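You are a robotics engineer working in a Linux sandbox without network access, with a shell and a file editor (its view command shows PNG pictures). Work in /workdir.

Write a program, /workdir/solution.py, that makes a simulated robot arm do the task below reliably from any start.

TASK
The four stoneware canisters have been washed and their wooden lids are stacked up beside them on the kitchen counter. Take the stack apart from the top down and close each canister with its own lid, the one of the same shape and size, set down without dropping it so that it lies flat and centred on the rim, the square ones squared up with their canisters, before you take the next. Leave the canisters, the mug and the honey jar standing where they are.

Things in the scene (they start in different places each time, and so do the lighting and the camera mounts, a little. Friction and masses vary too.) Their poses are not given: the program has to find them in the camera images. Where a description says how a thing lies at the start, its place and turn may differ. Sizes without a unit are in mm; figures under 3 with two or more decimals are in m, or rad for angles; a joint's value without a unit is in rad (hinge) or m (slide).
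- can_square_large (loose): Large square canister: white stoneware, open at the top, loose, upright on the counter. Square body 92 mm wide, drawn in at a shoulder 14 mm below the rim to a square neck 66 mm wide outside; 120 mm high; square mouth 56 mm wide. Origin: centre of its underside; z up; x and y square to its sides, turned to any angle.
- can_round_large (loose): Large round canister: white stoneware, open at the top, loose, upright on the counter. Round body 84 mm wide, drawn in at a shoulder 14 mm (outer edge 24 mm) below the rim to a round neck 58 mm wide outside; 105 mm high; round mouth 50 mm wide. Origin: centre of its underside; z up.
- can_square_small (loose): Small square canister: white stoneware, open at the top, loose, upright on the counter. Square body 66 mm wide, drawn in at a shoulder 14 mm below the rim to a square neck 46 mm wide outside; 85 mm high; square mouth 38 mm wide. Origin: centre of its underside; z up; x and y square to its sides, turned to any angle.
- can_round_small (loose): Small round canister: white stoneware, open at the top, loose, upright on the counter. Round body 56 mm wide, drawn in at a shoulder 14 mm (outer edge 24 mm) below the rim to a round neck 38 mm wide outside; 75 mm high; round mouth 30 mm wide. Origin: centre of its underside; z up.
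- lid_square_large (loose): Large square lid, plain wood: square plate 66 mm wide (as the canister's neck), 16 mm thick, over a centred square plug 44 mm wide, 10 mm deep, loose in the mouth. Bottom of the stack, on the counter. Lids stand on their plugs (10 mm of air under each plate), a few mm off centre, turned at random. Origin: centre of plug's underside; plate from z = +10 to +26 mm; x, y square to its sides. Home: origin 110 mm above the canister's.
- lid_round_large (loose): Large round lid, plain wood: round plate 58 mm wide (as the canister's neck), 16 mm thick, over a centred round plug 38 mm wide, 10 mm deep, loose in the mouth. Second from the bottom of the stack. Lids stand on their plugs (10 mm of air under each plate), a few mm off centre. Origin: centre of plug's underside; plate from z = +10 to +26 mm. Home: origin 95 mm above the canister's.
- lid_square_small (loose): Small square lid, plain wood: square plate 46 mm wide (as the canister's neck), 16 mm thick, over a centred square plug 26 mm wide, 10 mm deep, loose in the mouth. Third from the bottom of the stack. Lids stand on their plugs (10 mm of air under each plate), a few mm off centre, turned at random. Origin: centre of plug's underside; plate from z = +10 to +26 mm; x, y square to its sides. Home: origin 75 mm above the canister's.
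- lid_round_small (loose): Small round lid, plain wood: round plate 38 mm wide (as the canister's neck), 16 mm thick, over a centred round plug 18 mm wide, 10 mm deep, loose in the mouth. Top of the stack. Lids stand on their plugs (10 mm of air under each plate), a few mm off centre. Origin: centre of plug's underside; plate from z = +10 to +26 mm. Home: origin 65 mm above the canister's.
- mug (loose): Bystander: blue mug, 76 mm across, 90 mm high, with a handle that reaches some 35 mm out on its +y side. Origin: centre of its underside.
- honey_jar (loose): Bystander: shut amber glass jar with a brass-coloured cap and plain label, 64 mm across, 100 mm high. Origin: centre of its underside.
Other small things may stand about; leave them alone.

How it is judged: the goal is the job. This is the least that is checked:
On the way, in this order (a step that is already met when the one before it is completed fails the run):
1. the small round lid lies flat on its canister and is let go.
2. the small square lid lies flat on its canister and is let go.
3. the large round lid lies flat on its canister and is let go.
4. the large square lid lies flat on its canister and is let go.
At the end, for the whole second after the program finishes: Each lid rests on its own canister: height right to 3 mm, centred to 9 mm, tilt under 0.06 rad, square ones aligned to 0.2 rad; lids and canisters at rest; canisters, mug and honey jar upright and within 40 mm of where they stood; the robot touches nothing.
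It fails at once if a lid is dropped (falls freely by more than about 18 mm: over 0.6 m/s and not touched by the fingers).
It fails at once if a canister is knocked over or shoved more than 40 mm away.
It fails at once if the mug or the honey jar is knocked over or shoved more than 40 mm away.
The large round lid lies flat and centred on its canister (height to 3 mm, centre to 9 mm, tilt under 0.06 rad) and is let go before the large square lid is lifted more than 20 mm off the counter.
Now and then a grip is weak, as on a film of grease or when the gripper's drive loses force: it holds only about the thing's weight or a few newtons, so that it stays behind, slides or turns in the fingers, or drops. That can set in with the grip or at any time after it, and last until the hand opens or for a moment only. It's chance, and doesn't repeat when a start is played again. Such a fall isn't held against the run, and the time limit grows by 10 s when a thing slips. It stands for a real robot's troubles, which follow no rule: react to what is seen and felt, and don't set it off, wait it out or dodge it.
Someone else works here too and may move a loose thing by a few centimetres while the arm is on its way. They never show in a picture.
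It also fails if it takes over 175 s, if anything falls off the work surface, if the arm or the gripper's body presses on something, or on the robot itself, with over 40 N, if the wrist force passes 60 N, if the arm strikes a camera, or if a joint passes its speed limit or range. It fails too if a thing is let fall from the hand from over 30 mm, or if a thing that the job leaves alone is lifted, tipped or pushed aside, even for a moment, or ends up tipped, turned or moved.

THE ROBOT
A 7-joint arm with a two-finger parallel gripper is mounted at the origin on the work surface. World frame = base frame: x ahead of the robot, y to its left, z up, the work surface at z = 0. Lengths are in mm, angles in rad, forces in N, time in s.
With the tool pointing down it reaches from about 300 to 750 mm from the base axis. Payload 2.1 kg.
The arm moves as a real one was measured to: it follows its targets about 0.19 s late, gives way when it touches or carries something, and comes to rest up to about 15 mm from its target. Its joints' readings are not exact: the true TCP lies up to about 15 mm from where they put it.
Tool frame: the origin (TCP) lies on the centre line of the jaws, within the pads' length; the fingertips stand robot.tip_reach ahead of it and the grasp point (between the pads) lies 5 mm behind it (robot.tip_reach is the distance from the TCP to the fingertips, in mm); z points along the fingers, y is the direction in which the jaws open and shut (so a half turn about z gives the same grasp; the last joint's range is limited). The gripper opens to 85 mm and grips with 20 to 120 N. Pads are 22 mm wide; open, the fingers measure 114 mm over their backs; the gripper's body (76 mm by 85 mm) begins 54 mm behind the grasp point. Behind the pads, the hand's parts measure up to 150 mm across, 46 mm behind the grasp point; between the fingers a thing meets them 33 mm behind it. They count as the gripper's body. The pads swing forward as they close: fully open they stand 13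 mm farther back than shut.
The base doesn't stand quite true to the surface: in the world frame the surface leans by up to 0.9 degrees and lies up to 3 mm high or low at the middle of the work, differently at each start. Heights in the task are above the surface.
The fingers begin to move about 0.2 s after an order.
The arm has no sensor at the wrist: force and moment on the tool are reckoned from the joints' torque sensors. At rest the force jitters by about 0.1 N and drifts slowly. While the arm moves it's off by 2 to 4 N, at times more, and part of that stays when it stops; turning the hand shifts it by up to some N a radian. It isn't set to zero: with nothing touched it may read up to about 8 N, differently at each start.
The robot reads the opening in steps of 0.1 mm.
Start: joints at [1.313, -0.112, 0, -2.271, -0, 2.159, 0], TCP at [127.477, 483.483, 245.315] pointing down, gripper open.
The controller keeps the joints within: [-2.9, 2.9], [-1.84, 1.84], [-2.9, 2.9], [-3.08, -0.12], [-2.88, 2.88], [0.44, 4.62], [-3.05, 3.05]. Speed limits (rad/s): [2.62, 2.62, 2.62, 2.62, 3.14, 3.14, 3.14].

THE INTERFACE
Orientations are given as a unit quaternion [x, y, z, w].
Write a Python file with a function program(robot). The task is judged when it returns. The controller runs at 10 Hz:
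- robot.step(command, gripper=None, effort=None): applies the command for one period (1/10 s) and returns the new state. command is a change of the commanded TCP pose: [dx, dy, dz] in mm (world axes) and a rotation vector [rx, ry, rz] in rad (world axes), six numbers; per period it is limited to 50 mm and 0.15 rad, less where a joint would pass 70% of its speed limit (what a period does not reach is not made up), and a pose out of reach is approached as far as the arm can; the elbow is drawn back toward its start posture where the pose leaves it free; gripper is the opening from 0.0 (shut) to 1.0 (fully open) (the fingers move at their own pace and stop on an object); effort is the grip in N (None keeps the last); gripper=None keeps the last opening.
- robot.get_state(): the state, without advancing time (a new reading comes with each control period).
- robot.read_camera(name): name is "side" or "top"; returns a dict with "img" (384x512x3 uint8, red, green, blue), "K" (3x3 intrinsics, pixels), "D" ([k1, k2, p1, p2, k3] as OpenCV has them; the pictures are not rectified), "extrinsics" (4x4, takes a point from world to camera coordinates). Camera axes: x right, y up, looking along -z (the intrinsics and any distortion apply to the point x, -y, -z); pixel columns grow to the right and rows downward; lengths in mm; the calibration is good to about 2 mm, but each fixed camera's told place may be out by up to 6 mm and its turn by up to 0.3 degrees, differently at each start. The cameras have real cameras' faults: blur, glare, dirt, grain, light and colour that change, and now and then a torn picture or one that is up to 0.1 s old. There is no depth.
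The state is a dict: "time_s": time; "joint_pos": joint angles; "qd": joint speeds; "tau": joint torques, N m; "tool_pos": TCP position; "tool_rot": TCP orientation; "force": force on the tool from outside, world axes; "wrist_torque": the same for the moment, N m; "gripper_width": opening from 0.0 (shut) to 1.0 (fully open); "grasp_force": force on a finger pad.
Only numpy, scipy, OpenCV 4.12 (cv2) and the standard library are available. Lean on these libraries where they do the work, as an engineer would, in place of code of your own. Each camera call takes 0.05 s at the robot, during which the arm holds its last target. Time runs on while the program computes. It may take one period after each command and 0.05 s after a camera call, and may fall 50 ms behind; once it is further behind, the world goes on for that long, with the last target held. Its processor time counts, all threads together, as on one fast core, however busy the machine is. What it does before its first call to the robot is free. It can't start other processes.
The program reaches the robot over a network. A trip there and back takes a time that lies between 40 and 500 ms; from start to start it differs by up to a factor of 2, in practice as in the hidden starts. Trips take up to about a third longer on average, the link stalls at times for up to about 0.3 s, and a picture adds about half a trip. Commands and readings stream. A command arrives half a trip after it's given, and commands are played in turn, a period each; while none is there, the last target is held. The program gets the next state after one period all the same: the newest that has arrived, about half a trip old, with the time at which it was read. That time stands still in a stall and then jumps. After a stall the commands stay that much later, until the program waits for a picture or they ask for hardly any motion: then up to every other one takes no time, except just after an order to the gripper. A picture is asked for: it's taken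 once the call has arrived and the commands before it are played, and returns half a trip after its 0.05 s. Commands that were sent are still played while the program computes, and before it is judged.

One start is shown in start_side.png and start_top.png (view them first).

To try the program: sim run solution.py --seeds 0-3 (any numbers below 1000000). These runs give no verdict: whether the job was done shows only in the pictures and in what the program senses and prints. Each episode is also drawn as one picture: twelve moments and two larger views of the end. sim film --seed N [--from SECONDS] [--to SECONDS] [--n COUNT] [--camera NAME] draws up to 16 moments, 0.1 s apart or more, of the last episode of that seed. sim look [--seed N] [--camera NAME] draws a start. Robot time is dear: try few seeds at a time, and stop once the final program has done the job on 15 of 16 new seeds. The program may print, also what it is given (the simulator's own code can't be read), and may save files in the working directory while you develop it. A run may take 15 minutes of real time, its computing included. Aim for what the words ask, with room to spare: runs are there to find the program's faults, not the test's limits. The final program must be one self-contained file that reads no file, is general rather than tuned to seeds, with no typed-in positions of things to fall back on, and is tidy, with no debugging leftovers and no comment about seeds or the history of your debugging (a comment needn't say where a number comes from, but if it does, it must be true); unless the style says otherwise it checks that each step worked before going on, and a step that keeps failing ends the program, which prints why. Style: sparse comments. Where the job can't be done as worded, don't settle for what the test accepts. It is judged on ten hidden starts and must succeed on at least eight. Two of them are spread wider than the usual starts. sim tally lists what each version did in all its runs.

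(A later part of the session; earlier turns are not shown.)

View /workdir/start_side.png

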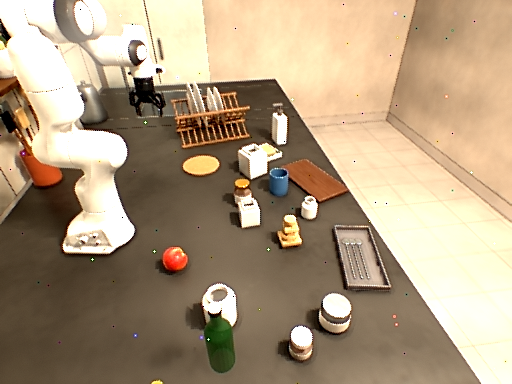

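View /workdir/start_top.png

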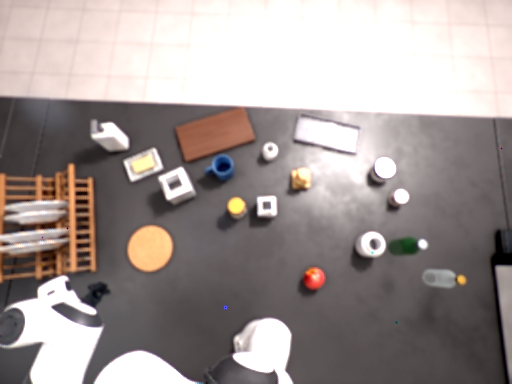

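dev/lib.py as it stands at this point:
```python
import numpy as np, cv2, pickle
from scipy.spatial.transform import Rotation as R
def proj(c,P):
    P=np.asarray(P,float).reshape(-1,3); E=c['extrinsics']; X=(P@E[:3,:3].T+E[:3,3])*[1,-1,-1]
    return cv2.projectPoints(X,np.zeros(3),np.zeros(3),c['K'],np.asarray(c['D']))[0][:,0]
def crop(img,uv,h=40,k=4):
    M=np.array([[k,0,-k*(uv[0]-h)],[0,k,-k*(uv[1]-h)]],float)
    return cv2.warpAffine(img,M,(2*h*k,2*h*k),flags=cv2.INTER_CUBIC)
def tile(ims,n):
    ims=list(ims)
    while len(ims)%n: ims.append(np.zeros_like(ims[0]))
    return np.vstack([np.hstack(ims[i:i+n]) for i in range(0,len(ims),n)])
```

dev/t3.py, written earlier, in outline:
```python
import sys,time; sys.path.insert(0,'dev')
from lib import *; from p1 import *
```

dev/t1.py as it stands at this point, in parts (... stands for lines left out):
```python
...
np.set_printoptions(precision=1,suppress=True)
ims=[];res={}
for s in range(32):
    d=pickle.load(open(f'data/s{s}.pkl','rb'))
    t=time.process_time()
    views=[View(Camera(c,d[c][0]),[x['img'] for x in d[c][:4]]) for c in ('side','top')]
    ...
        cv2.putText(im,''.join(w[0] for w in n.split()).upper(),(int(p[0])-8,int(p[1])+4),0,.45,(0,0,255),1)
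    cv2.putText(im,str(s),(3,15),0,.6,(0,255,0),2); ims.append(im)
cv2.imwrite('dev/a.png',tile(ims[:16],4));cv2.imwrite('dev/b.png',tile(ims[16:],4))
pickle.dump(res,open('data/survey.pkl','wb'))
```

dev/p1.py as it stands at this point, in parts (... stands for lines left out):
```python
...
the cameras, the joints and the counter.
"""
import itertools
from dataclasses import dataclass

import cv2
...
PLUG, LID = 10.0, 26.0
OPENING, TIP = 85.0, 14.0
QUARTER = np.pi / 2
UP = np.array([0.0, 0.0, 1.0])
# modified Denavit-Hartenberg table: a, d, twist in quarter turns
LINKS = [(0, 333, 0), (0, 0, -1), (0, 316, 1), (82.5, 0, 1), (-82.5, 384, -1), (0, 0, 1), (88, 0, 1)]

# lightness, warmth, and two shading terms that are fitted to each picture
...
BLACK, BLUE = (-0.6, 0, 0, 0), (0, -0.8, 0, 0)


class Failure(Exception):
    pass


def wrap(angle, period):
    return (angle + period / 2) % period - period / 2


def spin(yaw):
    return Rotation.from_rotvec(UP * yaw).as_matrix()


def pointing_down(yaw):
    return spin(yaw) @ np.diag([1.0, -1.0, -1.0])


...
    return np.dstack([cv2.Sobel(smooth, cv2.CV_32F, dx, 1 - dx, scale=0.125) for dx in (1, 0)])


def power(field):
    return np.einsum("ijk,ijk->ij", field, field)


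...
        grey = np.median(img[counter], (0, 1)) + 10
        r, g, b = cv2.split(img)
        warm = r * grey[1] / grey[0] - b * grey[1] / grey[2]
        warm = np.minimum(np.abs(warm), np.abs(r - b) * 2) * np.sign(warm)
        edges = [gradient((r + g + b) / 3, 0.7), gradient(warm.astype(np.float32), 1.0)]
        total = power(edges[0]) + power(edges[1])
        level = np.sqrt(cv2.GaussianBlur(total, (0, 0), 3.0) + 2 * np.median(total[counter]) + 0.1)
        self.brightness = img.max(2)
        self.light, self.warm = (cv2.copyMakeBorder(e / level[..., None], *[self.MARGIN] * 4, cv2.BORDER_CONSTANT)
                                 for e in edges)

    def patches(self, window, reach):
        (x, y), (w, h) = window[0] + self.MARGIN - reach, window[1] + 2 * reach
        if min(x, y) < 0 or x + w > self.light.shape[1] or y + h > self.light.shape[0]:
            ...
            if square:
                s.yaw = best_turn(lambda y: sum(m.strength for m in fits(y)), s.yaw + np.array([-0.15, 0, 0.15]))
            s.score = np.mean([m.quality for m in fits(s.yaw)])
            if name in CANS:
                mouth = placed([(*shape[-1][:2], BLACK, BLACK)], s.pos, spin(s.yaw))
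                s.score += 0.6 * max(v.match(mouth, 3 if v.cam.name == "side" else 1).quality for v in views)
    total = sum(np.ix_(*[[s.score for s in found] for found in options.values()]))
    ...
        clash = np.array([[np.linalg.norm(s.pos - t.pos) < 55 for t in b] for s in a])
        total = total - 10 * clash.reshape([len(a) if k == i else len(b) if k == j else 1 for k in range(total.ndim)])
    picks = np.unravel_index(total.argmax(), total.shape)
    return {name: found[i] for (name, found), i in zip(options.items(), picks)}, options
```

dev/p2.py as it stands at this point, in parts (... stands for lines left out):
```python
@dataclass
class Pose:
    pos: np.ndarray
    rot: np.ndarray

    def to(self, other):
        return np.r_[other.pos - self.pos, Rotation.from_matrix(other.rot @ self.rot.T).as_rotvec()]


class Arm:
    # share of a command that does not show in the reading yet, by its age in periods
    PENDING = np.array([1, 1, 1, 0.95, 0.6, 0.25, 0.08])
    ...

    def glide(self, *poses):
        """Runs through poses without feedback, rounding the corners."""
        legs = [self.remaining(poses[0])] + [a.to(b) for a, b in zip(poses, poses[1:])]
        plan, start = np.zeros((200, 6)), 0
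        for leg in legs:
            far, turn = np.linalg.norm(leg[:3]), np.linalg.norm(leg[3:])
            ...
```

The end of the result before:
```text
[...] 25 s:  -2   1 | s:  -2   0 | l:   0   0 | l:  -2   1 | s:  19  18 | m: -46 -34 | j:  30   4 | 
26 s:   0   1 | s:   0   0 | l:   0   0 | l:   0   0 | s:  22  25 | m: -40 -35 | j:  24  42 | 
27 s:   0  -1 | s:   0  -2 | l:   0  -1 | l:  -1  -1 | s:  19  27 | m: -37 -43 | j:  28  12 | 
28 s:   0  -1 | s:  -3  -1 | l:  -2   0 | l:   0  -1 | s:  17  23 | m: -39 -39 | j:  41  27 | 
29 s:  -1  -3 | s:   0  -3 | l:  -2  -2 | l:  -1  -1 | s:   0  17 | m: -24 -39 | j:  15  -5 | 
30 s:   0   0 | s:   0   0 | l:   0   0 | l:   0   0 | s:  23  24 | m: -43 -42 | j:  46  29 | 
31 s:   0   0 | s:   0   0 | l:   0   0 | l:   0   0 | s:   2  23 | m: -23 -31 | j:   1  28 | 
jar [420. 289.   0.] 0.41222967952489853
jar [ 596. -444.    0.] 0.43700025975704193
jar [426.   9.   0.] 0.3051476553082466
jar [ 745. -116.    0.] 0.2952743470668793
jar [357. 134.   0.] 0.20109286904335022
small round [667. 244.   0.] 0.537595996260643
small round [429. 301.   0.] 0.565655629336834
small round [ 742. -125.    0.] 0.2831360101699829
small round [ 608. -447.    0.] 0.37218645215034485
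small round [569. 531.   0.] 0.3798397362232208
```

```bash
cd /workdir; python3 - <<'E'
import sys; sys.path.insert(0,'dev')
from lib import *; from p1 import *; from t3 import overlay
b=pickle.load(open('data/survey.pkl','rb'));b[3]['jar'].pos=np.array([420.,289,0])
ims=[]
for s in (3,14,17,18,29,8,26,13):
    d=pickle.load(open(f'data/s{s}.pkl','rb'));t=b[s]['jar']
    for c in('side','top'):
        cam=Camera(c,d[c][0]);v=View(cam,[x['img'] for x in d[c]]);m=v.match(placed(JAR,t.pos),5)
        im=overlay(d[c][0]['img'],cam,placed(JAR,t.pos),cam.project(t.pos+UP*50)[0],24,5,m.shift)
        cv2.putText(im,'%d %.1f %.1f q%.2f'%(s,*m.shift,m.quality),(3,15),0,.5,(0,255,0),1);ims.append(im)
cv2.imwrite('dev/a.png',tile(ims,8))
E
```

View /workdir/dev/a.png

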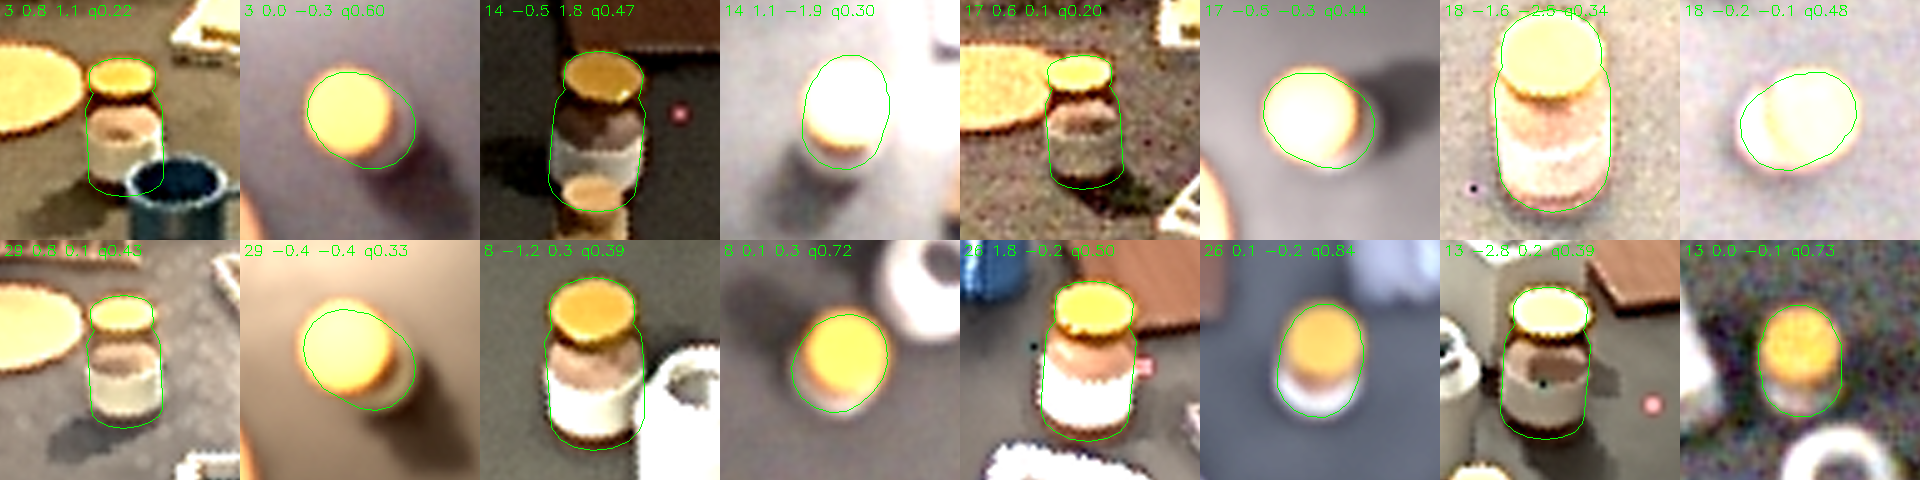

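```bash
cd /workdir; python3 - <<'E'
s=open('dev/p1.py').read()
s=s.replace("        self.brightness = img.max(2)\n","        self.brightness, self.warmth = img.max(2), warm / (r + b + 20)\n")
s=s.replace('''    def patches(self''','''    def tint(self, solids):
        window = self.cam.window(solids)
        inside = cv2.erode(self.cam.outline(solids, window), np.ones((5, 5), np.uint8))
        warmth = cv2.getRectSubPix(self.warmth, window[1].tolist(), (window[0] + (window[1] - 1) / 2).tolist())
        return float((warmth * inside).sum() / (inside.sum() + 1))

    def patches(self''')
s=s.replace('''            if name in CANS:
                mouth''','''            tints = [v.tint(placed(shape, s.pos, spin(s.yaw))) for v in views]
            if name == "mug":
                s.score -= min(tints)
            elif name not in CANS:
                s.score += min(max(tints), 0.15)
            else:
                s.score -= 2 * max(np.abs(tints).min() - 0.03, 0)
                mouth''')
s=s.replace("warm = np.minimum(np.abs(warm), np.abs(r - b) * 2) * np.sign(warm)","warm = (np.minimum(np.abs(warm), np.abs(r - b) * 2) * np.sign(warm)).astype(np.float32)").replace("gradient(warm.astype(np.float32), 1.0)","gradient(warm, 1.0)")
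s=s.replace("from dataclasses import dataclass","from collections import Counter\nfrom dataclasses import dataclass, field")
s=s.replace('''def power(field):
    return np.einsum("ijk,ijk->ij", field, field)''','''def power(edges):
    return np.einsum("ijk,ijk->ij", edges, edges)''')
s=s.replace('''class Failure(Exception):
    pass
''','''class Failure(Exception):
    """The job cannot go on."""


class Retry(Exception):
    """A step went wrong; look again and start the lid over."""
''')
s=s.replace("def pointing_down(yaw):\n    return spin(yaw) @ np.diag([1.0, -1.0, -1.0])","def pointing_down(yaw):\n    return spin(yaw) @ FLIP")
s=s.replace("UP = np.array([0.0, 0.0, 1.0])\n","UP = np.array([0.0, 0.0, 1.0])\nFLIP = np.diag([1.0, -1.0, -1.0])\n")
open('dev/p1.py','w').write(s)
E
cp data/survey.pkl data/survey0.pkl; python3 dev/t1.py | cut -c1-130 | awk 'NR==2||NR==4||NR==6||NR==10||NR==12||NR==19'; python3 - <<'E'
import sys; sys.path.insert(0,'dev')
from lib import *; from p1 import *
a,b=[pickle.load(open(f,'rb')) for f in('data/survey0.pkl','data/survey.pkl')]
for s in a:
    for n in a[s]:
        if np.linalg.norm(a[s][n].pos-b[s][n].pos)>20: print(s,n,a[s][n].pos,b[s][n].pos)
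E
cat > dev/p3.py <<'E'


class Estimate:
    """Robust linear least squares. A quantity is a matrix that acts on the vector of unknowns."""
    SIZE = 400

    def __init__(self):
        self.priors, self.rows = [], []
        self.x = np.zeros(self.SIZE)
        self.covariance = np.zeros((self.SIZE, self.SIZE))

    def unknowns(self, *sigmas):
        first = len(self.priors)
        self.priors += sigmas
        for i, sigma in enumerate(sigmas, first):
            self.covariance[i, i] = sigma ** 2
        return np.eye(len(sigmas), self.SIZE, first)

    def add(self, A, residual, sigma, subject=None):
        """Repeated measurements of one subject share their errors, so together they weigh as one."""
        A = np.atleast_2d(A)
        self.rows += [(subject or object(), A / sigma, (A @ self.x + residual) / sigma)]

    def spread(self, A):
        return np.sqrt(np.einsum("ij,ij->i", A @ self.covariance, A))

    def solve(self):
        if not self.rows:
            return
        n, (subjects, blocks, values) = len(self.priors), zip(*self.rows)
        A, b, repeats = np.vstack(blocks)[:, :n], np.concatenate(values), Counter(subjects)
        share = np.repeat([1 / repeats[s] for s in subjects], [len(v) for v in values])
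        weight = share
        for _ in range(6):
            information = A.T @ (A * weight[:, None]) + np.diag(np.array(self.priors) ** -2.0)
            self.x[:n] = np.linalg.solve(information, A.T @ (weight * b))
            weight = share / (1 + ((A @ self.x[:n] - b) / 2.5) ** 2)
        self.covariance[:n, :n] = np.linalg.inv(information)


@dataclass(eq=False)
class Thing:
    name: str
    shape: list
    base: np.ndarray  # z counts from the counter
    yaw: float
    error: np.ndarray
    site: np.ndarray  # the arm's error here beyond what its joints' offsets explain
    square: bool = False
    quality: dict = field(default_factory=dict)

    @property
    def height(self):
        return max(solid[1][:, 2].max() for solid in self.shape)


@dataclass(eq=False)
class Held:
    name: str
    local: np.ndarray
    error: np.ndarray


class Scene:
    """What is known of the things, the cameras and the arm."""

    def __init__(self, views):
        self.fit = fit = Estimate()
        self.joint_error = fit.unknowns(*[0.005] * 7)
        self.camera_error = {v.cam.name: (fit.unknowns(3, 3, 3), fit.unknowns(*[0.003] * 3)) for v in views}
        self.level, self.lean = fit.unknowns(2), fit.unknowns(0.008, 0.008)
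        self.disc_error, self.hand_error = fit.unknowns(0.5, 0.5, 1.5), fit.unknowns(0.3, 0.3, 1)
        self.held = None
        shapes = {name: can_shape(name) for name in ORDER} | {"stack": stack_shape(ORDER), "mug": MUG, "jar": JAR}
        self.things = {}
        for name, s in survey(views).items():
            self.things[name] = self.new_thing(name, shapes[name], s.pos, s.yaw, name == "stack" or "square" in name)
        for reach in (5, 2):
            fit.rows.clear()
            for thing, view in itertools.product(self.things.values(), views):
                self.measure(view, thing, reach)
            fit.solve()
        for thing in self.things.values():
            self.measure_turn(views, thing)
        self.find_handle(views)
        self.top = next(v for v in views if v.cam.name == "top")
        counter = cv2.medianBlur(self.top.brightness.astype(np.uint8), 61)
        self.clutter = np.clip((cv2.blur(self.top.brightness, (3, 3)) - counter) / 50, 0, 1)

    def new_thing(self, name, shape, base, yaw, square):
        return Thing(name, shape, np.array(base, float), yaw, self.fit.unknowns(30, 30, 0.01),
                     self.fit.unknowns(1, 1, 0.7), square)

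    def point(self, thing, height=0.0):
        """A point on a thing's axis: its estimate, and how it depends on the unknowns."""
        p = thing.base + UP * height
        A = thing.error + np.vstack([-p[2] * self.lean, self.level + (p[:2] - [520, 0]) @ self.lean])
        return p + A @ self.fit.x, A

    def hand_point(self, state, local, site=None, error=None):
        rot = Rotation.from_quat(state["tool_rot"]).as_matrix()
        p = state["tool_pos"] + rot @ local
        A = jacobian(state["joint_pos"], p)[:3] @ self.joint_error
        A = A + (0 if site is None else site) + (0 if error is None else rot @ error)
        return p + A @ self.fit.x, A

    def as_seen(self, cam, p, A):
        """The same point, displaced as the camera's own errors make it appear."""
        move, turn = self.camera_error[cam.name]
        B = move + np.cross(p - cam.pos, np.eye(3)) @ turn
        return p + B @ self.fit.x, A + B

    def solids(self, cam, thing, yaw=None):
        pos = self.as_seen(cam, *self.point(thing, thing.height / 2))[0] - UP * thing.height / 2
        return placed(thing.shape, pos, spin(thing.yaw if yaw is None else yaw))

    def hand_solids(self, cam, state, shape, site=None):
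        pos = self.as_seen(cam, *self.hand_point(state, np.zeros(3), site))[0]
        return placed(shape, pos, Rotation.from_quat(state["tool_rot"]).as_matrix())

    def hiding(self, cam, pos, state=None):
        """The solids that may stand between a camera and a place."""
        solids = []
        for thing in self.things.values():
            there = self.point(thing)[0]
            nearer = np.linalg.norm((there - cam.pos)[:2]) < np.linalg.norm((pos - cam.pos)[:2])
            if cam.name == "side" and nearer and 45 < np.linalg.norm((there - pos)[:2]) < 330:
                solids += self.solids(cam, thing)
        if state is not None:
            shape = hand_shape(state["gripper_width"] * OPENING) + WRIST_BULGE
            if self.held:
                shape += placed(lid_shape(self.held.name), self.held.local, FLIP)
            solids += self.hand_solids(cam, state, shape)
        return solids

    def record(self, cam, match, p, A, subject=None, floor=0.22):
        if match.quality > 0.12:
            sigma = max(floor, 0.3 * np.sqrt(max(1 / match.quality - 1, 0)))
            self.fit.add(cam.slope(p) @ self.as_seen(cam, p, A)[1], match.shift, sigma, subject)

    def reach(self, cam, p, A):
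        return int(np.clip(3 * self.fit.spread(cam.slope(p) @ self.as_seen(cam, p, A)[1]).max() + 1.5, 2, 9))

    def look(self, view, thing, reach, state=None, below=None, yaw=None):
        cam = view.cam
        behind = placed(below, self.solids(cam, thing)[0][0].mean(0)) if below else ()
        return view.match(self.solids(cam, thing, yaw), reach, behind, self.hiding(cam, thing.base, state))

    def measure(self, view, thing, reach=None, state=None, below=None):
        p, A = self.point(thing, thing.height * 0.7)
        match = self.look(view, thing, reach or self.reach(view.cam, p, A), state, below)
        floor = {"stack": 0.7, "mug": 1.5, "jar": 1.0}.get(thing.name, 0.22)
        self.record(view.cam, match, p, A, (thing, view.cam.name), floor)
        thing.quality[view.cam.name] = match.quality
        return match

    def measure_turn(self, views, thing, state=None, below=None, anywhere=False):
        if thing.square:
            yaws = np.arange(8) * QUARTER / 8 if anywhere else thing.yaw + np.array([-0.1, 0, 0.1])
            def rate(yaw):
                return sum(self.look(v, thing, 2, state, below, yaw).strength for v in views)
            thing.yaw = best_turn(rate, yaws)

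    def find_handle(self, views):
        mug = self.things["mug"]
        mug.shape = HANDLE
        mug.yaw = min(np.arange(24) * np.pi / 12, key=lambda yaw: views[-1].tint(self.solids(views[-1].cam, mug, yaw)))
        mug.shape = HANDLE + MUG

    def measure_arm(self, view, state, site=None):
        cam = view.cam
        if cam.name == "top":
            p, A = self.hand_point(state, UP * WRIST_DISC_Z, site, self.disc_error)
            rot = Rotation.from_quat(state["tool_rot"]).as_matrix()
            match = view.match(placed(WRIST_DISC, self.as_seen(cam, p, A)[0], rot), self.reach(cam, p, A))
            self.record(cam, match, p, A, floor=0.5)
            return match
        p, A = self.hand_point(state, UP * -45, site, self.hand_error)
        rot = Rotation.from_quat(state["tool_rot"]).as_matrix()
        origin = self.as_seen(cam, p, A)[0] + rot @ UP * 45
        front = WRIST_BULGE + (placed(lid_shape(self.held.name), self.held.local, FLIP) if self.held else [])
        match = view.match(placed(hand_shape(state["gripper_width"] * OPENING), origin, rot), self.reach(cam, p, A),
                           front=placed(front, origin, rot) + self.hiding(cam, p))
        self.record(cam, match, p, A, floor=0.3)
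        return match

    def measure_held(self, view, state, site):
        cam, held = view.cam, self.held
        p, A = self.hand_point(state, held.local - UP * 16, site, held.error)
        rot = Rotation.from_quat(state["tool_rot"]).as_matrix() @ FLIP
        hand = self.hand_solids(cam, state, hand_shape(state["gripper_width"] * OPENING), site)
        toward = (cam.pos - p) * [1, 1, 0] / np.linalg.norm((cam.pos - p)[:2])
        front = [s for s in hand if (np.vstack(s[:2]).mean(0) - p) @ toward > 8] + self.hiding(cam, p)
        match = view.match(placed(lid_shape(held.name), self.as_seen(cam, p, A)[0] - rot @ UP * 16, rot), 4, front=front)
        if match.quality > 0.3 and np.linalg.norm(match.shift) > 1.5:
            held.error = held.error + self.fit.unknowns(4, 0.01, 4)
            p, A = self.hand_point(state, held.local - UP * 16, site, held.error)
        self.record(cam, match, p, A, floor=0.3)
        return match

    def elsewhere(self, views, thing, state):
        """Where a thing now stands, if it fits clearly better there than where it was."""
        here = [self.look(v, thing, 1 if v.cam.name == "side" else 2, state).quality for v in views]
        usual = np.mean([thing.quality.get(v.cam.name, 0.5) for v in views])
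        if np.mean(here) > 0.75 * usual:
            return None
        centre = self.as_seen(views[-1].cam, *self.point(thing))[0]
        yaws = thing.yaw + SQUARE_YAWS if thing.square else [thing.yaw]
        others = [self.point(t)[0] for t in self.things.values() if t is not thing]
        for s in sweep(views, thing.shape, centre, 75, yaws, lambda cam: self.hiding(cam, thing.base, state))[:3]:
            if np.linalg.norm(s.pos - centre) > 6 and all(np.linalg.norm(s.pos - p) > 55 for p in others):
                base = (self.point(thing)[0] + s.pos - centre) * [1, 1, 0]
                trial = Thing(thing.name, thing.shape, base, s.yaw, 0 * thing.error, thing.site, thing.square)
                there = np.mean([self.look(v, trial, 2, state).quality for v in views])
                if there > max(1.3 * np.mean(here) + 0.04, 0.5 * usual):
                    return trial
        return None

    def track(self, views, thing, state):
        """Measures a thing afresh, following it if it has been moved."""
        views = [v for v in views if in_view(v.cam, state["joint_pos"], self.point(thing, thing.height)[0])]
        if not any(v.cam.name == "top" for v in views):
            return
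        moved = self.elsewhere(views, thing, state)
        if moved:
            print(f"the {thing.name} has moved")
            thing = self.things[thing.name] = self.new_thing(thing.name, thing.shape, moved.base, moved.yaw, thing.square)
        for view in views:
            self.measure(view, thing, 3 if moved else 2, state)
        if moved:
            self.fit.solve()
            self.measure_turn(views, thing, state)
            if thing.name == "mug":
                self.find_handle(views)

    def aim(self, state, thing, height, yaw, local, error=None):
        """The arm's reading at which a point of the hand meets a point on a thing's axis."""
        target = self.point(thing, height)[0]
        q = np.array(state["joint_pos"])
        q[0] += np.arctan2(target[1], target[0]) - np.arctan2(state["tool_pos"][1], state["tool_pos"][0])
        offset = jacobian(q, target) @ self.joint_error @ self.fit.x
        slope = self.lean @ self.fit.x
        rot = Rotation.from_rotvec([slope[1], -slope[0], 0] - offset[3:]).as_matrix() @ pointing_down(yaw)
        local = local + (0 if error is None else error @ self.fit.x)
        return Pose(target - rot @ local - offset[:3] - thing.site @ self.fit.x, rot)

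    def clearance(self, pos, yaw, width, target):
        """The least gap between the hand, with its fingertips at `pos`, and the things around `target`."""
        parts = [(13, width / 2 + 15, 0), (20, max(width / 2 + 33, 66), 38), (38, 43, 58)]
        gap = 100.0
        for thing in self.things.values():
            there = self.point(thing)[0]
            if thing is target or np.linalg.norm((there - pos)[:2]) > 220:
                continue
            for _, outline, _, _ in placed(thing.shape, there, spin(thing.yaw)):
                points = np.linspace(outline, np.roll(outline, 1, 0), 8 if len(outline) == 4 else 2).reshape(-1, 3)
                local = (points - pos) @ spin(yaw)
                for x, y, z in parts:
                    d = np.c_[np.abs(local[:, :2]) - [x, y], z - local[:, 2]]
                    gap = min(gap, (np.linalg.norm(np.maximum(d, 0), axis=1) + np.minimum(d.max(1), 0)).min())
        return gap

    def crowding(self, pos, yaw):
        """How much of the space under the finger linkages shows something other than bare counter."""
        local = np.array(list(itertools.product((-22, 0, 22), (-85, -72, -60, 60, 72, 85), (0.0,))))
        points = local @ spin(yaw).T + [pos[0], pos[1], 80]
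        px = self.top.cam.project(points).astype(np.float32)
        return float(cv2.remap(self.clutter, px[None], None, cv2.INTER_LINEAR).mean())


def in_view(cam, q, point):
    """Whether the arm, from its shoulder to its flange, leaves a camera's line of sight free."""
    joints, axes = joint_axes(q)
    chain = np.array([joints[0], joints[3], joints[4], joints[6] - 50 * axes[6], joints[6] + 130 * axes[6]])
    samples = np.linspace(chain[:-1], chain[1:], 8).reshape(-1, 3)
    ray = (point - cam.pos) / np.linalg.norm(point - cam.pos)
    depth = (samples - cam.pos) @ ray
    gap = np.linalg.norm(np.cross(samples - cam.pos, ray), axis=1)
    return bool(np.all((gap > 70 + 45 * depth / np.linalg.norm(point - cam.pos)) | (depth > (point - cam.pos) @ ray)))


LOOKOUT_JOINTS = np.array([0, -0.38, 0, -2.52, 0, 2.14, 0])
LOOKOUT_RADIUS, LOOKOUT_HEIGHT = 415.0, 253.0
GRIP_DEPTH, GRIP_FORCE = 12.5, 50.0
CONTACT_FORCE = 6.0
PROBES = [(0, 0), (0, 7), (0, -7), (7, 0), (-7, 0)]


def azimuth(pos):
    return np.arctan2(pos[1], pos[0])


class Job:
    def __init__(self, robot):
        self.arm = Arm(robot)
        self.cams, self.frames, views = {}, {}, []
        for name in ("side", "top"):
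            shots = [self.arm.picture(name) for _ in range(3)]
            self.cams[name] = Camera(name, shots[0])
            stack = np.array([s["img"][130:300, 150:350].mean(2) for s in shots])
            unrest = stack.std(0, ddof=1).mean()
            self.frames[name] = int(np.clip(1 + unrest // 7, 1, 3)) + int((stack > 250).mean() > 0.4)
            shots += [self.arm.picture(name) for _ in range(self.frames[name] - 1)]
            views.append(View(self.cams[name], [s["img"] for s in shots]))
        self.scene = Scene(views)
        self.views = views
        self.stacked = list(ORDER)
        self.touched = False

    def view(self, name):
        return View(self.cams[name], [self.arm.picture(name)["img"] for _ in range(self.frames[name])])

    def travel(self, goal):
        """Goes up, across and down, clear of everything near the way."""
        start, scene = self.arm.pose, self.scene
        way = np.linspace(start.pos[:2], goal.pos[:2], 20)
        tops = [t.height for t in scene.things.values() if np.linalg.norm(way - scene.point(t)[0][:2], axis=1).min() < 150]
        clear = max(tops + [100]) + 55
        poses = []
        if start.pos[2] < clear - 5:
            poses.append(Pose(np.r_[start.pos[:2], clear], start.rot))
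        if goal.pos[2] < clear - 5:
            poses.append(Pose(np.r_[goal.pos[:2], clear], goal.rot))
        poses.append(goal)
        self.arm.glide(*poses)
        self.arm.wait(2)

    def lookout(self, needed, wanted=()):
        """Moves the arm out of the cameras' way and measures everything that shows."""
        scene, here = self.scene, azimuth(self.arm.pose.pos)

        def cost(az):
            q = np.r_[az, LOOKOUT_JOINTS[1:]]
            return abs(az - here) + sum(weight * share * (not in_view(self.cams[name], q, p))
                                        for points, weight in ((needed, 10), (wanted, 1.2)) for p in points
                                        for name, share in (("top", 1), ("side", 0.4)))

        az = min(np.linspace(-0.9, 1.2, 15), key=cost)
        yaw = np.clip(self.arm.yaw, az - 2, az + 2)
        self.travel(Pose(spin(az) @ [LOOKOUT_RADIUS, 0, LOOKOUT_HEIGHT], pointing_down(yaw)))
        self.views = [self.view("side"), self.view("top")]
        for view in self.views:
            scene.measure_arm(view, self.arm.state)
        for thing in list(scene.things.values()):
            scene.track(self.views, thing, self.arm.state)
        scene.fit.solve()

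    def choose_yaw(self, thing, target, tips, width, liked):
        """The hand's yaw for a thing that keeps it clear of the neighbours; else nearest to `liked`."""
        scene = self.scene
        pos = scene.point(thing, tips)[0]
        yaws = thing.yaw + np.arange(4) * QUARTER if thing.square else np.arange(24) * np.pi / 12
        yaws = azimuth(pos) + wrap(yaws - azimuth(pos), 2 * np.pi)

        def cost(yaw):
            tight = max(22 - scene.clearance(pos, yaw, width, target), 0)
            crowded = scene.crowding(pos, yaw) if pos[2] < 65 else 0
            return tight / 4 + 5 * crowded + abs(wrap(yaw - liked, np.pi)) + 0.15 * abs(yaw - self.arm.yaw)

        return min(yaws[np.abs(yaws - azimuth(pos)) < 2.1], key=cost)

    def hover(self, target, site, suspicious):
        """Measures the hand above a thing, and says whether the thing is still there."""
        scene = self.scene
        top, side = self.view("top"), self.view("side")
        state = self.arm.state
        for view in (top, side):
            scene.measure_arm(view, state, site)
        if scene.held:
            scene.measure_held(side, state, site)
        scene.fit.solve()
        return not (suspicious and target and scene.elsewhere([side], target, state))

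    def descend(self, goal, gate, slow):
        """Goes down to a pose, on line from `gate` above it and slowly from `slow`; True on contact."""
        arm, forces = self.arm, []
        for _ in range(120):
            off, left = arm.pose.to(goal), -arm.remaining(goal)[2]
            forces.append(arm.state["force"][2])
            if len(forces) > 3 and forces[-1] - np.median(forces[-15:-1]) > CONTACT_FORCE:
                self.contact = arm.state
                arm.step(np.r_[0, 0, arm.remaining(arm.pose)[2] - 0.5, 0, 0, 0])
                return True
            if self.scene.held and arm.width < CANS[self.scene.held.name][2] - 6:
                raise Retry("the lid slipped out of the fingers")
            aside = np.linalg.norm(off[:2]) + 40 * np.linalg.norm(off[3:])
            if abs(off[2]) < 1 and abs(left) < 1 and aside < 2.5:
                return False
            astray = aside > 2 + 0.35 * max(left - gate, 0) + 0.02 * len(forces)
            speed = np.clip(12 + 4 * (left - slow), 12, 36)
            arm.servo(goal, 3 if astray and left < gate + 12 else speed)
        raise Retry("the arm does not settle")

    def rise(self, height):
        pose = self.arm.pose
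        self.arm.glide(Pose(pose.pos + UP * height, pose.rot))

    def set_jaws(self, width):
        """Moves the fingers and waits until they stand still."""
        arm = self.arm
        arm.step(gripper=min(width / OPENING, 1.0), effort=GRIP_FORCE)
        widths = [arm.width]
        for _ in range(25):
            arm.step()
            widths.append(arm.width)
            begun = abs(widths[-1] - widths[0]) > 1 or len(widths) > 10
            if abs(arm.width - width) < 1.5 or begun and len(widths) > 3 and np.ptp(widths[-3:]) < 0.25:
                break

    def lid_on_stack(self):
        scene, stack, name = self.scene, self.scene.things["stack"], self.stacked[0]
        level = LID * (len(self.stacked) - 1)
        lid = Thing(name + " lid", lid_shape(name), stack.base + UP * level, stack.yaw,
                    stack.error + scene.fit.unknowns(3, 3, 0.01), stack.site, CANS[name][0])
        below = placed(stack.shape[:-2], -UP * level, spin(stack.yaw))
        self.measure_lid(lid, below, anywhere=len(self.stacked) > 1)
        return lid

    def measure_lid(self, lid, below, anywhere):
        scene, state = self.scene, self.arm.state
        views = [v for v in self.views if in_view(v.cam, state["joint_pos"], scene.point(lid, LID)[0])]
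        if anywhere:
            scene.measure_turn(views, lid, state, below, anywhere)
        matches = [scene.measure(view, lid, None, state, below) for view in views]
        scene.fit.solve()
        scene.measure_turn(views, lid, state, below)
        return np.mean([m.quality for m in matches] or [0])

    def feel_height(self, lid, yaw):
        """Touches the lid's top with the shut fingertips."""
        scene, tips = self.scene, UP * TIP
        if not self.descend(scene.aim(self.arm.state, lid, LID - 9, yaw, tips), 15, 16):
            raise Retry("there is no lid under the fingers")
        (p, A), (q, B) = scene.hand_point(self.contact, tips, lid.site), scene.point(lid, LID)
        if p[2] - q[2] > 12:
            raise Retry("the fingers met something above the lid")
        scene.fit.add((A - B)[2], q[2] - p[2], 0.5)
        scene.fit.solve()
        self.touched = True
        self.rise(8)

    def pick(self, name, lid, target, suspicious):
        scene, arm, plate = self.scene, self.arm, CANS[name][2]
        width = min(plate + 26, OPENING)
        tips = UP * (TIP - pad_swing(plate))
        yaw = self.choose_yaw(lid, target, LID - GRIP_DEPTH, width, 0.0)
        arm.step(gripper=width / OPENING if self.touched else 0.0, effort=GRIP_FORCE)
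        self.travel(scene.aim(arm.state, lid, LID + 42, yaw, tips))
        if not self.hover(target, lid.site, suspicious):
            raise Retry("the lids are no longer where they were")
        if not self.touched:
            self.feel_height(lid, yaw)
            self.set_jaws(width)
        if self.descend(scene.aim(arm.state, lid, LID - GRIP_DEPTH, yaw, tips), 12, 14):
            raise Retry("the fingers met something on the way down")
        self.set_jaws(0)
        if not -2.5 < arm.width - plate < 4:
            found = arm.width
            self.set_jaws(width)
            raise Retry(f"the fingers closed to {found:.1f} mm on a {plate} mm lid")
        scene.held = held = Held(name, tips + UP * (LID - GRIP_DEPTH), scene.fit.unknowns(6, 0.4, 4))
        (p, A), (q, B) = scene.hand_point(arm.state, held.local, lid.site, held.error), scene.point(lid)
        axes = arm.pose.rot.T[[0, 2]]
        scene.fit.add(axes @ (A - B), axes @ (q - p), 0.6)
        scene.fit.solve()

    def check_hold(self):
        if self.arm.width < CANS[self.scene.held.name][2] - 6:
            raise Retry("the lid slipped out of the fingers")

    def place(self, name):
        scene, arm, held = self.scene, self.arm, self.scene.held
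        plate, home = CANS[name][2], CANS[name][4] - PLUG
        width = min(plate + 30, OPENING)
        for attempt in range(4):
            can = scene.things[name]
            yaw = self.choose_yaw(can, can, home + LID - GRIP_DEPTH, width, QUARTER)
            self.travel(scene.aim(arm.state, can, home + 45, yaw, held.local, held.error))
            self.check_hold()
            if self.hover(can, can.site, attempt % 2 == 0) and self.seat(can, home, yaw):
                self.set_jaws(width)
                scene.held = None
                return
            self.check_hold()
            self.lookout([scene.point(can, can.height)[0]])
        raise Failure(f"the {name} lid does not go into its canister")

    def seat(self, can, home, yaw):
        """Lowers the lid until it bears. A plug that lands on the rim stops 10 mm high: then it tries beside."""
        scene, held, heights = self.scene, self.scene.held, {}
        probes = list(PROBES)
        while probes:
            probe = probes.pop(0)
            goal = scene.aim(self.arm.state, can, home - 7, yaw, held.local, held.error)
            goal.pos[:2] += probe
            if not self.descend(goal, 7 + PLUG + 2, 7 + PLUG + 2):
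                return False
            (p, A), (q, B) = scene.hand_point(self.contact, held.local, can.site, held.error), scene.point(can, home)
            high = p[2] - q[2]
            if high < max([4.0] + [h - 6.5 for h in heights.values()]):
                scene.fit.add((A - B)[2], -high, 0.7)
                scene.fit.solve()
                return True
            if high > 22:
                return False
            print(f"the {held.name} lid bears {high:.1f} mm high")
            again = probe in heights
            heights[probe] = high
            lowest = min(heights, key=heights.get)
            if heights[lowest] < high - 6.5 and not again:
                probes.insert(0, lowest)
            self.rise(max(PLUG - high, 0) + 8)
        return False

    def lid_on_can(self, name):
        """The lid as it lies on its canister, if it is there, and whether it lies well."""
        scene, can = self.scene, self.scene.things[name]
        home = CANS[name][4] - PLUG
        offset = scene.fit.unknowns(5, 5, 4)
        lid = Thing(name + " lid", lid_shape(name), can.base + UP * home, can.yaw, can.error + offset, can.site, can.square)
        quality = self.measure_lid(lid, placed(can_shape(name), -UP * home, spin(can.yaw)), anywhere=False)
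        x, y, z = offset @ scene.fit.x
        turn = wrap(lid.yaw - can.yaw, QUARTER)
        print(f"{name} lid on its canister: fit {quality:.2f}, off centre {x:.1f}, {y:.1f} mm, {z:.1f} mm high, turned {turn:.2f}")
        return lid, np.hypot(x, y) < 8 and z < 4.5 and abs(turn) < 0.17

    def close(self, name):
        scene = self.scene
        lid = self.lid_on_stack()
        self.pick(name, lid, scene.things["stack"], True)
        self.stacked.remove(name)
        stack = scene.things.pop("stack")
        if self.stacked:
            stack.shape = stack_shape(self.stacked)
            scene.things["stack"] = stack
        self.place(name)
        can = scene.things[name]
        can.shape = can_shape(name) + placed(lid_shape(name)[1:], UP * (CANS[name][4] - PLUG))
        tops = [scene.point(t, t.height)[0] for t in scene.things.values() if t.name in (name, "stack")]
        self.lookout(tops, [scene.point(scene.things[n], 80)[0] for n in self.stacked[:1]])
        self.lid_on_can(name)


def program(robot):
    try:
        job = Job(robot)
        for name in ORDER:
            job.close(name)
    except (Failure, Retry) as why:
        print(f"stopped: {why}")
E
python3 - <<'E'
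s=open('/workdir/dev/p2.py').read()
s=s.replace('''    @property
    def width''','''    @property
    def yaw(self):
        rot, (x, y, _) = self.pose.rot, self.state["tool_pos"]
        return np.arctan2(y, x) + wrap(np.arctan2(rot[1, 0], rot[0, 0]) - np.arctan2(y, x), 2 * np.pi)

    @property
    def width''')
s=s.replace('''        legs = [self.remaining(poses[0])] + [a.to(b) for a, b in zip(poses, poses[1:])]
''','''        legs = [self.remaining(poses[0])] + [a.to(b) for a, b in zip(poses, poses[1:])]
''').replace('''        return np.r_[other.pos - self.pos, Rotation.from_matrix(other.rot @ self.rot.T).as_rotvec()]
''','''        """The move to another pose, turning the way that stays within the last joint's range."""
        turn = other.yaw - self.yaw
        tilt = Rotation.from_matrix(other.rot @ (spin(turn) @ self.rot).T).as_rotvec()
        return np.r_[other.pos - self.pos, tilt + UP * turn]
''').replace('''    rot: np.ndarray

''','''    rot: np.ndarray

    @property
    def yaw(self):
        return azimuth(self.pos) + wrap(azimuth(self.rot[:, 0]) - azimuth(self.pos), 2 * np.pi)

''')
a=s.index('    @property\n    def yaw(self):\n        rot, (x');b=s.index('    @property\n    def width')
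s=s[:a]+s[b:]
open('/workdir/dev/p2.py','w').write(s)
s=open('/workdir/dev/p3.py').read()
s=s.replace('self.arm.yaw','self.arm.pose.yaw').replace('''def azimuth(pos):
    return np.arctan2(pos[1], pos[0])


''','').replace("q[0] += np.arctan2(target[1], target[0]) - np.arctan2(state[\"tool_pos\"][1], state[\"tool_pos\"][0])","q[0] += azimuth(target) - azimuth(state[\"tool_pos\"])")
open('/workdir/dev/p3.py','w').write(s)
s=open('/workdir/dev/p1.py').read()
s=s.replace("def spin(yaw):","def azimuth(vector):\n    return np.arctan2(vector[1], vector[0])\n\n\ndef spin(yaw):")
s=s.replace("    return {name: found[i] for (name, found), i in zip(options.items(), picks)}, options","    return {name: found[i] for (name, found), i in zip(options.items(), picks)}")
open('/workdir/solution.py','w').write(s+open('/workdir/dev/p2.py').read()+open('/workdir/dev/p3.py').read())
E
cat > dev/t5.py <<'E'
import sys,time; sys.path.insert(0,'dev');sys.path.insert(0,'.')
from lib import *; from solution import *
np.set_printoptions(precision=1,suppress=True,linewidth=200)
res={};ims=[]
for s in range(32):
    d=pickle.load(open(f'data/s{s}.pkl','rb'))
    t=time.process_time()
    views=[View(Camera(c,d[c][0]),[x['img'] for x in d[c][:3]]) for c in ('side','top')]
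    sc=Scene(views);t=time.process_time()-t
    job=Job.__new__(Job);job.scene=sc;job.views=views;job.stacked=list(ORDER)
    class A: state=d['state'];pose=Pose(d['state']['tool_pos'],R.from_quat(d['state']['tool_rot']).as_matrix())
    job.arm=A
    lid=job.lid_on_stack()
    o=''
    for n,th in list(sc.things.items())[:5]:
        for v in views:
            m=sc.look(v,th,2);res.setdefault((n,v.cam.name),[]).append([*m.shift,m.quality])
    st=sc.things['stack'];p=sc.point(st,13.5)[0]
    print(s,'%.1fs'%t,'lid off',sc.point(lid)[0]-sc.point(st)[0],{k:round(v,2) for k,v in lid.quality.items()},'lean',sc.lean@sc.fit.x*1000,'clear',np.array([sc.clearance(p,st.yaw+k*QUARTER,85,st) for k in (0,1)]),'crowd',np.array([sc.crowding(p,st.yaw+k*QUARTER) for k in (0,1)])*100)
    im=cv2.resize(d['top'][0]['img'][100:310,100:440,::-1].astype(np.uint8),None,fx=2,fy=2)
    for th in sc.things.values():
        for a,b,_,_ in sc.solids(views[1].cam,th):
            cv2.polylines(im,[((views[1].cam.project(b)-[100,100]+.25)*2*16).astype(np.int32)],True,(0,200,0),1,shift=4)
    ims.append(im[20:340,60:560])
cv2.imwrite('dev/a.png',tile(ims[:16],4))
np.set_printoptions(precision=2)
for k,v in res.items(): print(k,np.mean(v,0),np.std(v,0))
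E
python3 dev/t5.py
```

View /workdir/dev/a.png

```text
1 2.1s sr 0.68/0.53 | ss 0.76/0.35 | lr 0.72/0.33 | ls 0.62/0.32 | s 0.68/0.42 | m 0.70/0.12 | j 0.72/0.30
3 2.1s sr 0.54/0.38 | ss 0.92/0.28 | lr 0.91/0.18 | ls 0.98/0.30 | s 0.69/0.33 | m 0.54/0.04 | j 0.56/0.46
5 2.1s sr 0.82/0.61 | ss 0.89/0.39 | lr 0.80/0.15 | ls 0.67/0.35 | s 0.56/0.34 | m 0.57/0.05 | j 0.48/0.00
9 2.0s sr 0.70/0.52 | ss 0.96/0.20 | lr 0.71/0.24 | ls 0.41/0.21 | s 0.47/0.32 | m 0.50/0.09 | j 0.62/0.28
11 2.0s sr 0.76/0.59 | ss 0.91/0.00 | lr 0.92/0.38 | ls 0.72/0.11 | s 0.49/0.28 | m 0.50/0.27 | j 0.55/0.42
18 2.0s sr 0.65/0.55 | ss 0.61/0.34 | lr 0.61/0.25 | ls 0.63/0.29 | s 0.48/0.00 | m 0.49/0.13 | j 0.48/0.00
3 small round [429. 301.   0.] [667. 244.   0.]
3 jar [ 596. -444.    0.] [420. 289.   0.]
0 2.7s lid off [ 0.5 -1.9 78. ] {'side': 0.38, 'top': 0.48} lean [2.4 4.6] clear [ 88. 100.] crowd [ 7.  25.4]
1 2.6s lid off [ 2.7  1.5 78. ] {'side': 0.45, 'top': 0.57} lean [-2.6 -3.4] clear [92.5 88.3] crowd [4.2 5.9]
2 2.5s lid off [ 0.6  1.2 78. ] {'side': 0.37, 'top': 0.76} lean [1.2 3.4] clear [87.5 76.9] crowd [1.8 0.3]
3 2.6s lid off [ 0.9  1.8 78. ] {'side': 0.61, 'top': 0.78} lean [12.6 -2.9] clear [19.6 57.1] crowd [3.8 3.1]
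4 2.4s lid off [-0.6 -2.8 78. ] {'side': 0.39, 'top': 0.67} lean [-2.6  1.9] clear [76.6 42.5] crowd [1.  0.9]
5 2.5s lid off [ 1.2  0.1 78. ] {'side': 0.23, 'top': 0.71} lean [ 4.5 15.2] clear [38.7 49.8] crowd [0.1 0. ]
6 2.5s lid off [ 1.   0.2 78. ] {'side': 0.45, 'top': 0.54} lean [ 1.1 -4.4] clear [57.  44.7] crowd [1.9 4.6]
7 2.5s lid off [ 0.  -1.8 78. ] {'side': 0.53, 'top': 0.71} lean [3.9 5.7] clear [ 2.5 -0.1] crowd [16.  23.9]
8 2.4s lid off [ 1.2  0.8 78. ] {'side': 0.66, 'top': 0.69} lean [-13.4  -2.2] clear [19.4 49.5] crowd [ 0.  30.6]
9 2.4s lid off [ 2.7 -2.1 78. ] {'side': 0.49, 'top': 0.62} lean [-9.   0.1] clear [18.5 54.6] crowd [6.9 4.5]
10 2.3s lid off [ 2.7  0.3 78. ] {'side': 0.62, 'top': 0.66} lean [-7.2  3.3] clear [54.1 36.2] crowd [5.3 3.5]
11 2.2s lid off [ 1.4 -0.4 78. ] {'side': 0.56, 'top': 0.43} lean [0.7 3.6] clear [100. 100.] crowd [0.9 1.3]
12 2.2s lid off [-2.1 -0.4 78. ] {'side': 0.79, 'top': 0.69} lean [-0.3 -3.6] clear [69.  85.6] crowd [ 1.6 20.2]
13 2.1s lid off [-0.8 -0.1 78. ] {'side': 0.62, 'top': 0.79} lean [-0.   1.5] clear [36.4 35.7] crowd [0. 2.]
14 2.2s lid off [-0.7  0.  78. ] {'side': 0.55, 'top': 0.25} lean [-6.8 -3. ] clear [65.7 27.9] crowd [ 1.1 30. ]
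15 2.2s lid off [-0.8  1.4 78. ] {'side': 0.51, 'top': 0.79} lean [3. 1.] clear [100. 100.] crowd [19.4  7.6]
16 2.2s lid off [ 0.1  2.5 78. ] {'side': 0.77, 'top': 0.74} lean [  4.1 -13.8] clear [23.9 43.9] crowd [0.5 6.7]
17 2.3s lid off [ 1.5 -1.9 78. ] {'side': 0.49, 'top': 0.63} lean [4.9 9.5] clear [27.8 63.6] crowd [7.5 0.6]
18 2.2s lid off [ 0.4 -2.  78. ] {'side': 0.49, 'top': 0.39} lean [-4.8  1.4] clear [19.1 21.4] crowd [0.9 0. ]
19 2.2s lid off [ 1.5 -0.8 78. ] {'side': 0.6, 'top': 0.66} lean [-4.   8.7] clear [27.3 -5.6] crowd [ 0.1 30.5]
20 2.1s lid off [-0.3  1.2 78. ] {'side': 0.64, 'top': 0.57} lean [-0.3 -6.6] clear [40.2 63.1] crowd [4.4 0.6]
21 2.2s lid off [-0.3 -0.9 78. ] {'side': 0.75, 'top': 0.58} lean [-1.  -4.3] clear [40.9 78.4] crowd [28.  0.]
22 2.3s lid off [-0.4 -0.1 78. ] {'side': 0.48, 'top': 0.69} lean [-8.   1.6] clear [44.2 45.5] crowd [0.4 0.4]
23 2.1s lid off [-0.4 -0.3 78. ] {'side': 0.7, 'top': 0.83} lean [ 8.9 -7.7] clear [20.4 20.3] crowd [18.6 17.6]
24 2.1s lid off [-1.6 -1.6 78. ] {'side': 0.45, 'top': 0.72} lean [ 4.5 11.5] clear [37.6 75.1] crowd [0.9 1.9]
25 2.2s lid off [ 1.7  0.1 78. ] {'side': 0.4, 'top': 0.68} lean [-12.   -4.1] clear [55.6 47.6] crowd [0.5 7.2]
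26 2.1s lid off [-0.4  1.  78. ] {'side': 0.66, 'top': 0.9} lean [ 3.4 -2.1] clear [91.9 82.7] crowd [ 3.7 10.4]
27 2.1s lid off [ 0.4 -1.2 78. ] {'side': 0.52, 'top': 0.77} lean [-3.4  6.3] clear [-6.  28.8] crowd [47.1  1. ]
28 2.1s lid off [ 0.5  0.3 78. ] {'side': 0.6, 'top': 0.77} lean [-2.7 -5. ] clear [74.4 71.4] crowd [5.4 0. ]
29 2.1s lid off [ 1.6  2.3 78. ] {'side': 0.52, 'top': 0.65} lean [ 0.3 -4.5] clear [ 24.7 -10.5] crowd [ 0.2 23.7]
30 2.1s lid off [-1.1 -0.4 78. ] {'side': 0.66, 'top': 0.87} lean [11.5 -6.4] clear [42.9 76.7] crowd [0.  0.1]
31 2.1s lid off [ 0.   0.4 78. ] {'side': 0.38, 'top': 0.69} lean [2.3 3.5] clear [46.7 26.7] crowd [1.4 1.3]
('small round', 'side') [-0.09 -0.17  0.55] [0.44 0.19 0.18]
('small round', 'top') [0.06 0.01 0.76] [0.06 0.1  0.07]
('small square', 'side') [0.05 0.05 0.55] [0.12 0.13 0.12]
('small square', 'top') [-0.05  0.02  0.73] [0.09 0.06 0.08]
('large round', 'side') [ 0.01 -0.16  0.54] [0.11 0.21 0.12]
('large round', 'top') [0.04 0.01 0.71] [0.06 0.07 0.06]
('large square', 'side') [-0.01 -0.01  0.51] [0.16 0.17 0.11]
('large square', 'top') [-0.   -0.    0.65] [0.1 0.1 0.1]
('stack', 'side') [0.1  0.02 0.39] [0.23 0.56 0.14]
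('stack', 'top') [-0.06  0.13  0.63] [0.32 0.35 0.12]
```

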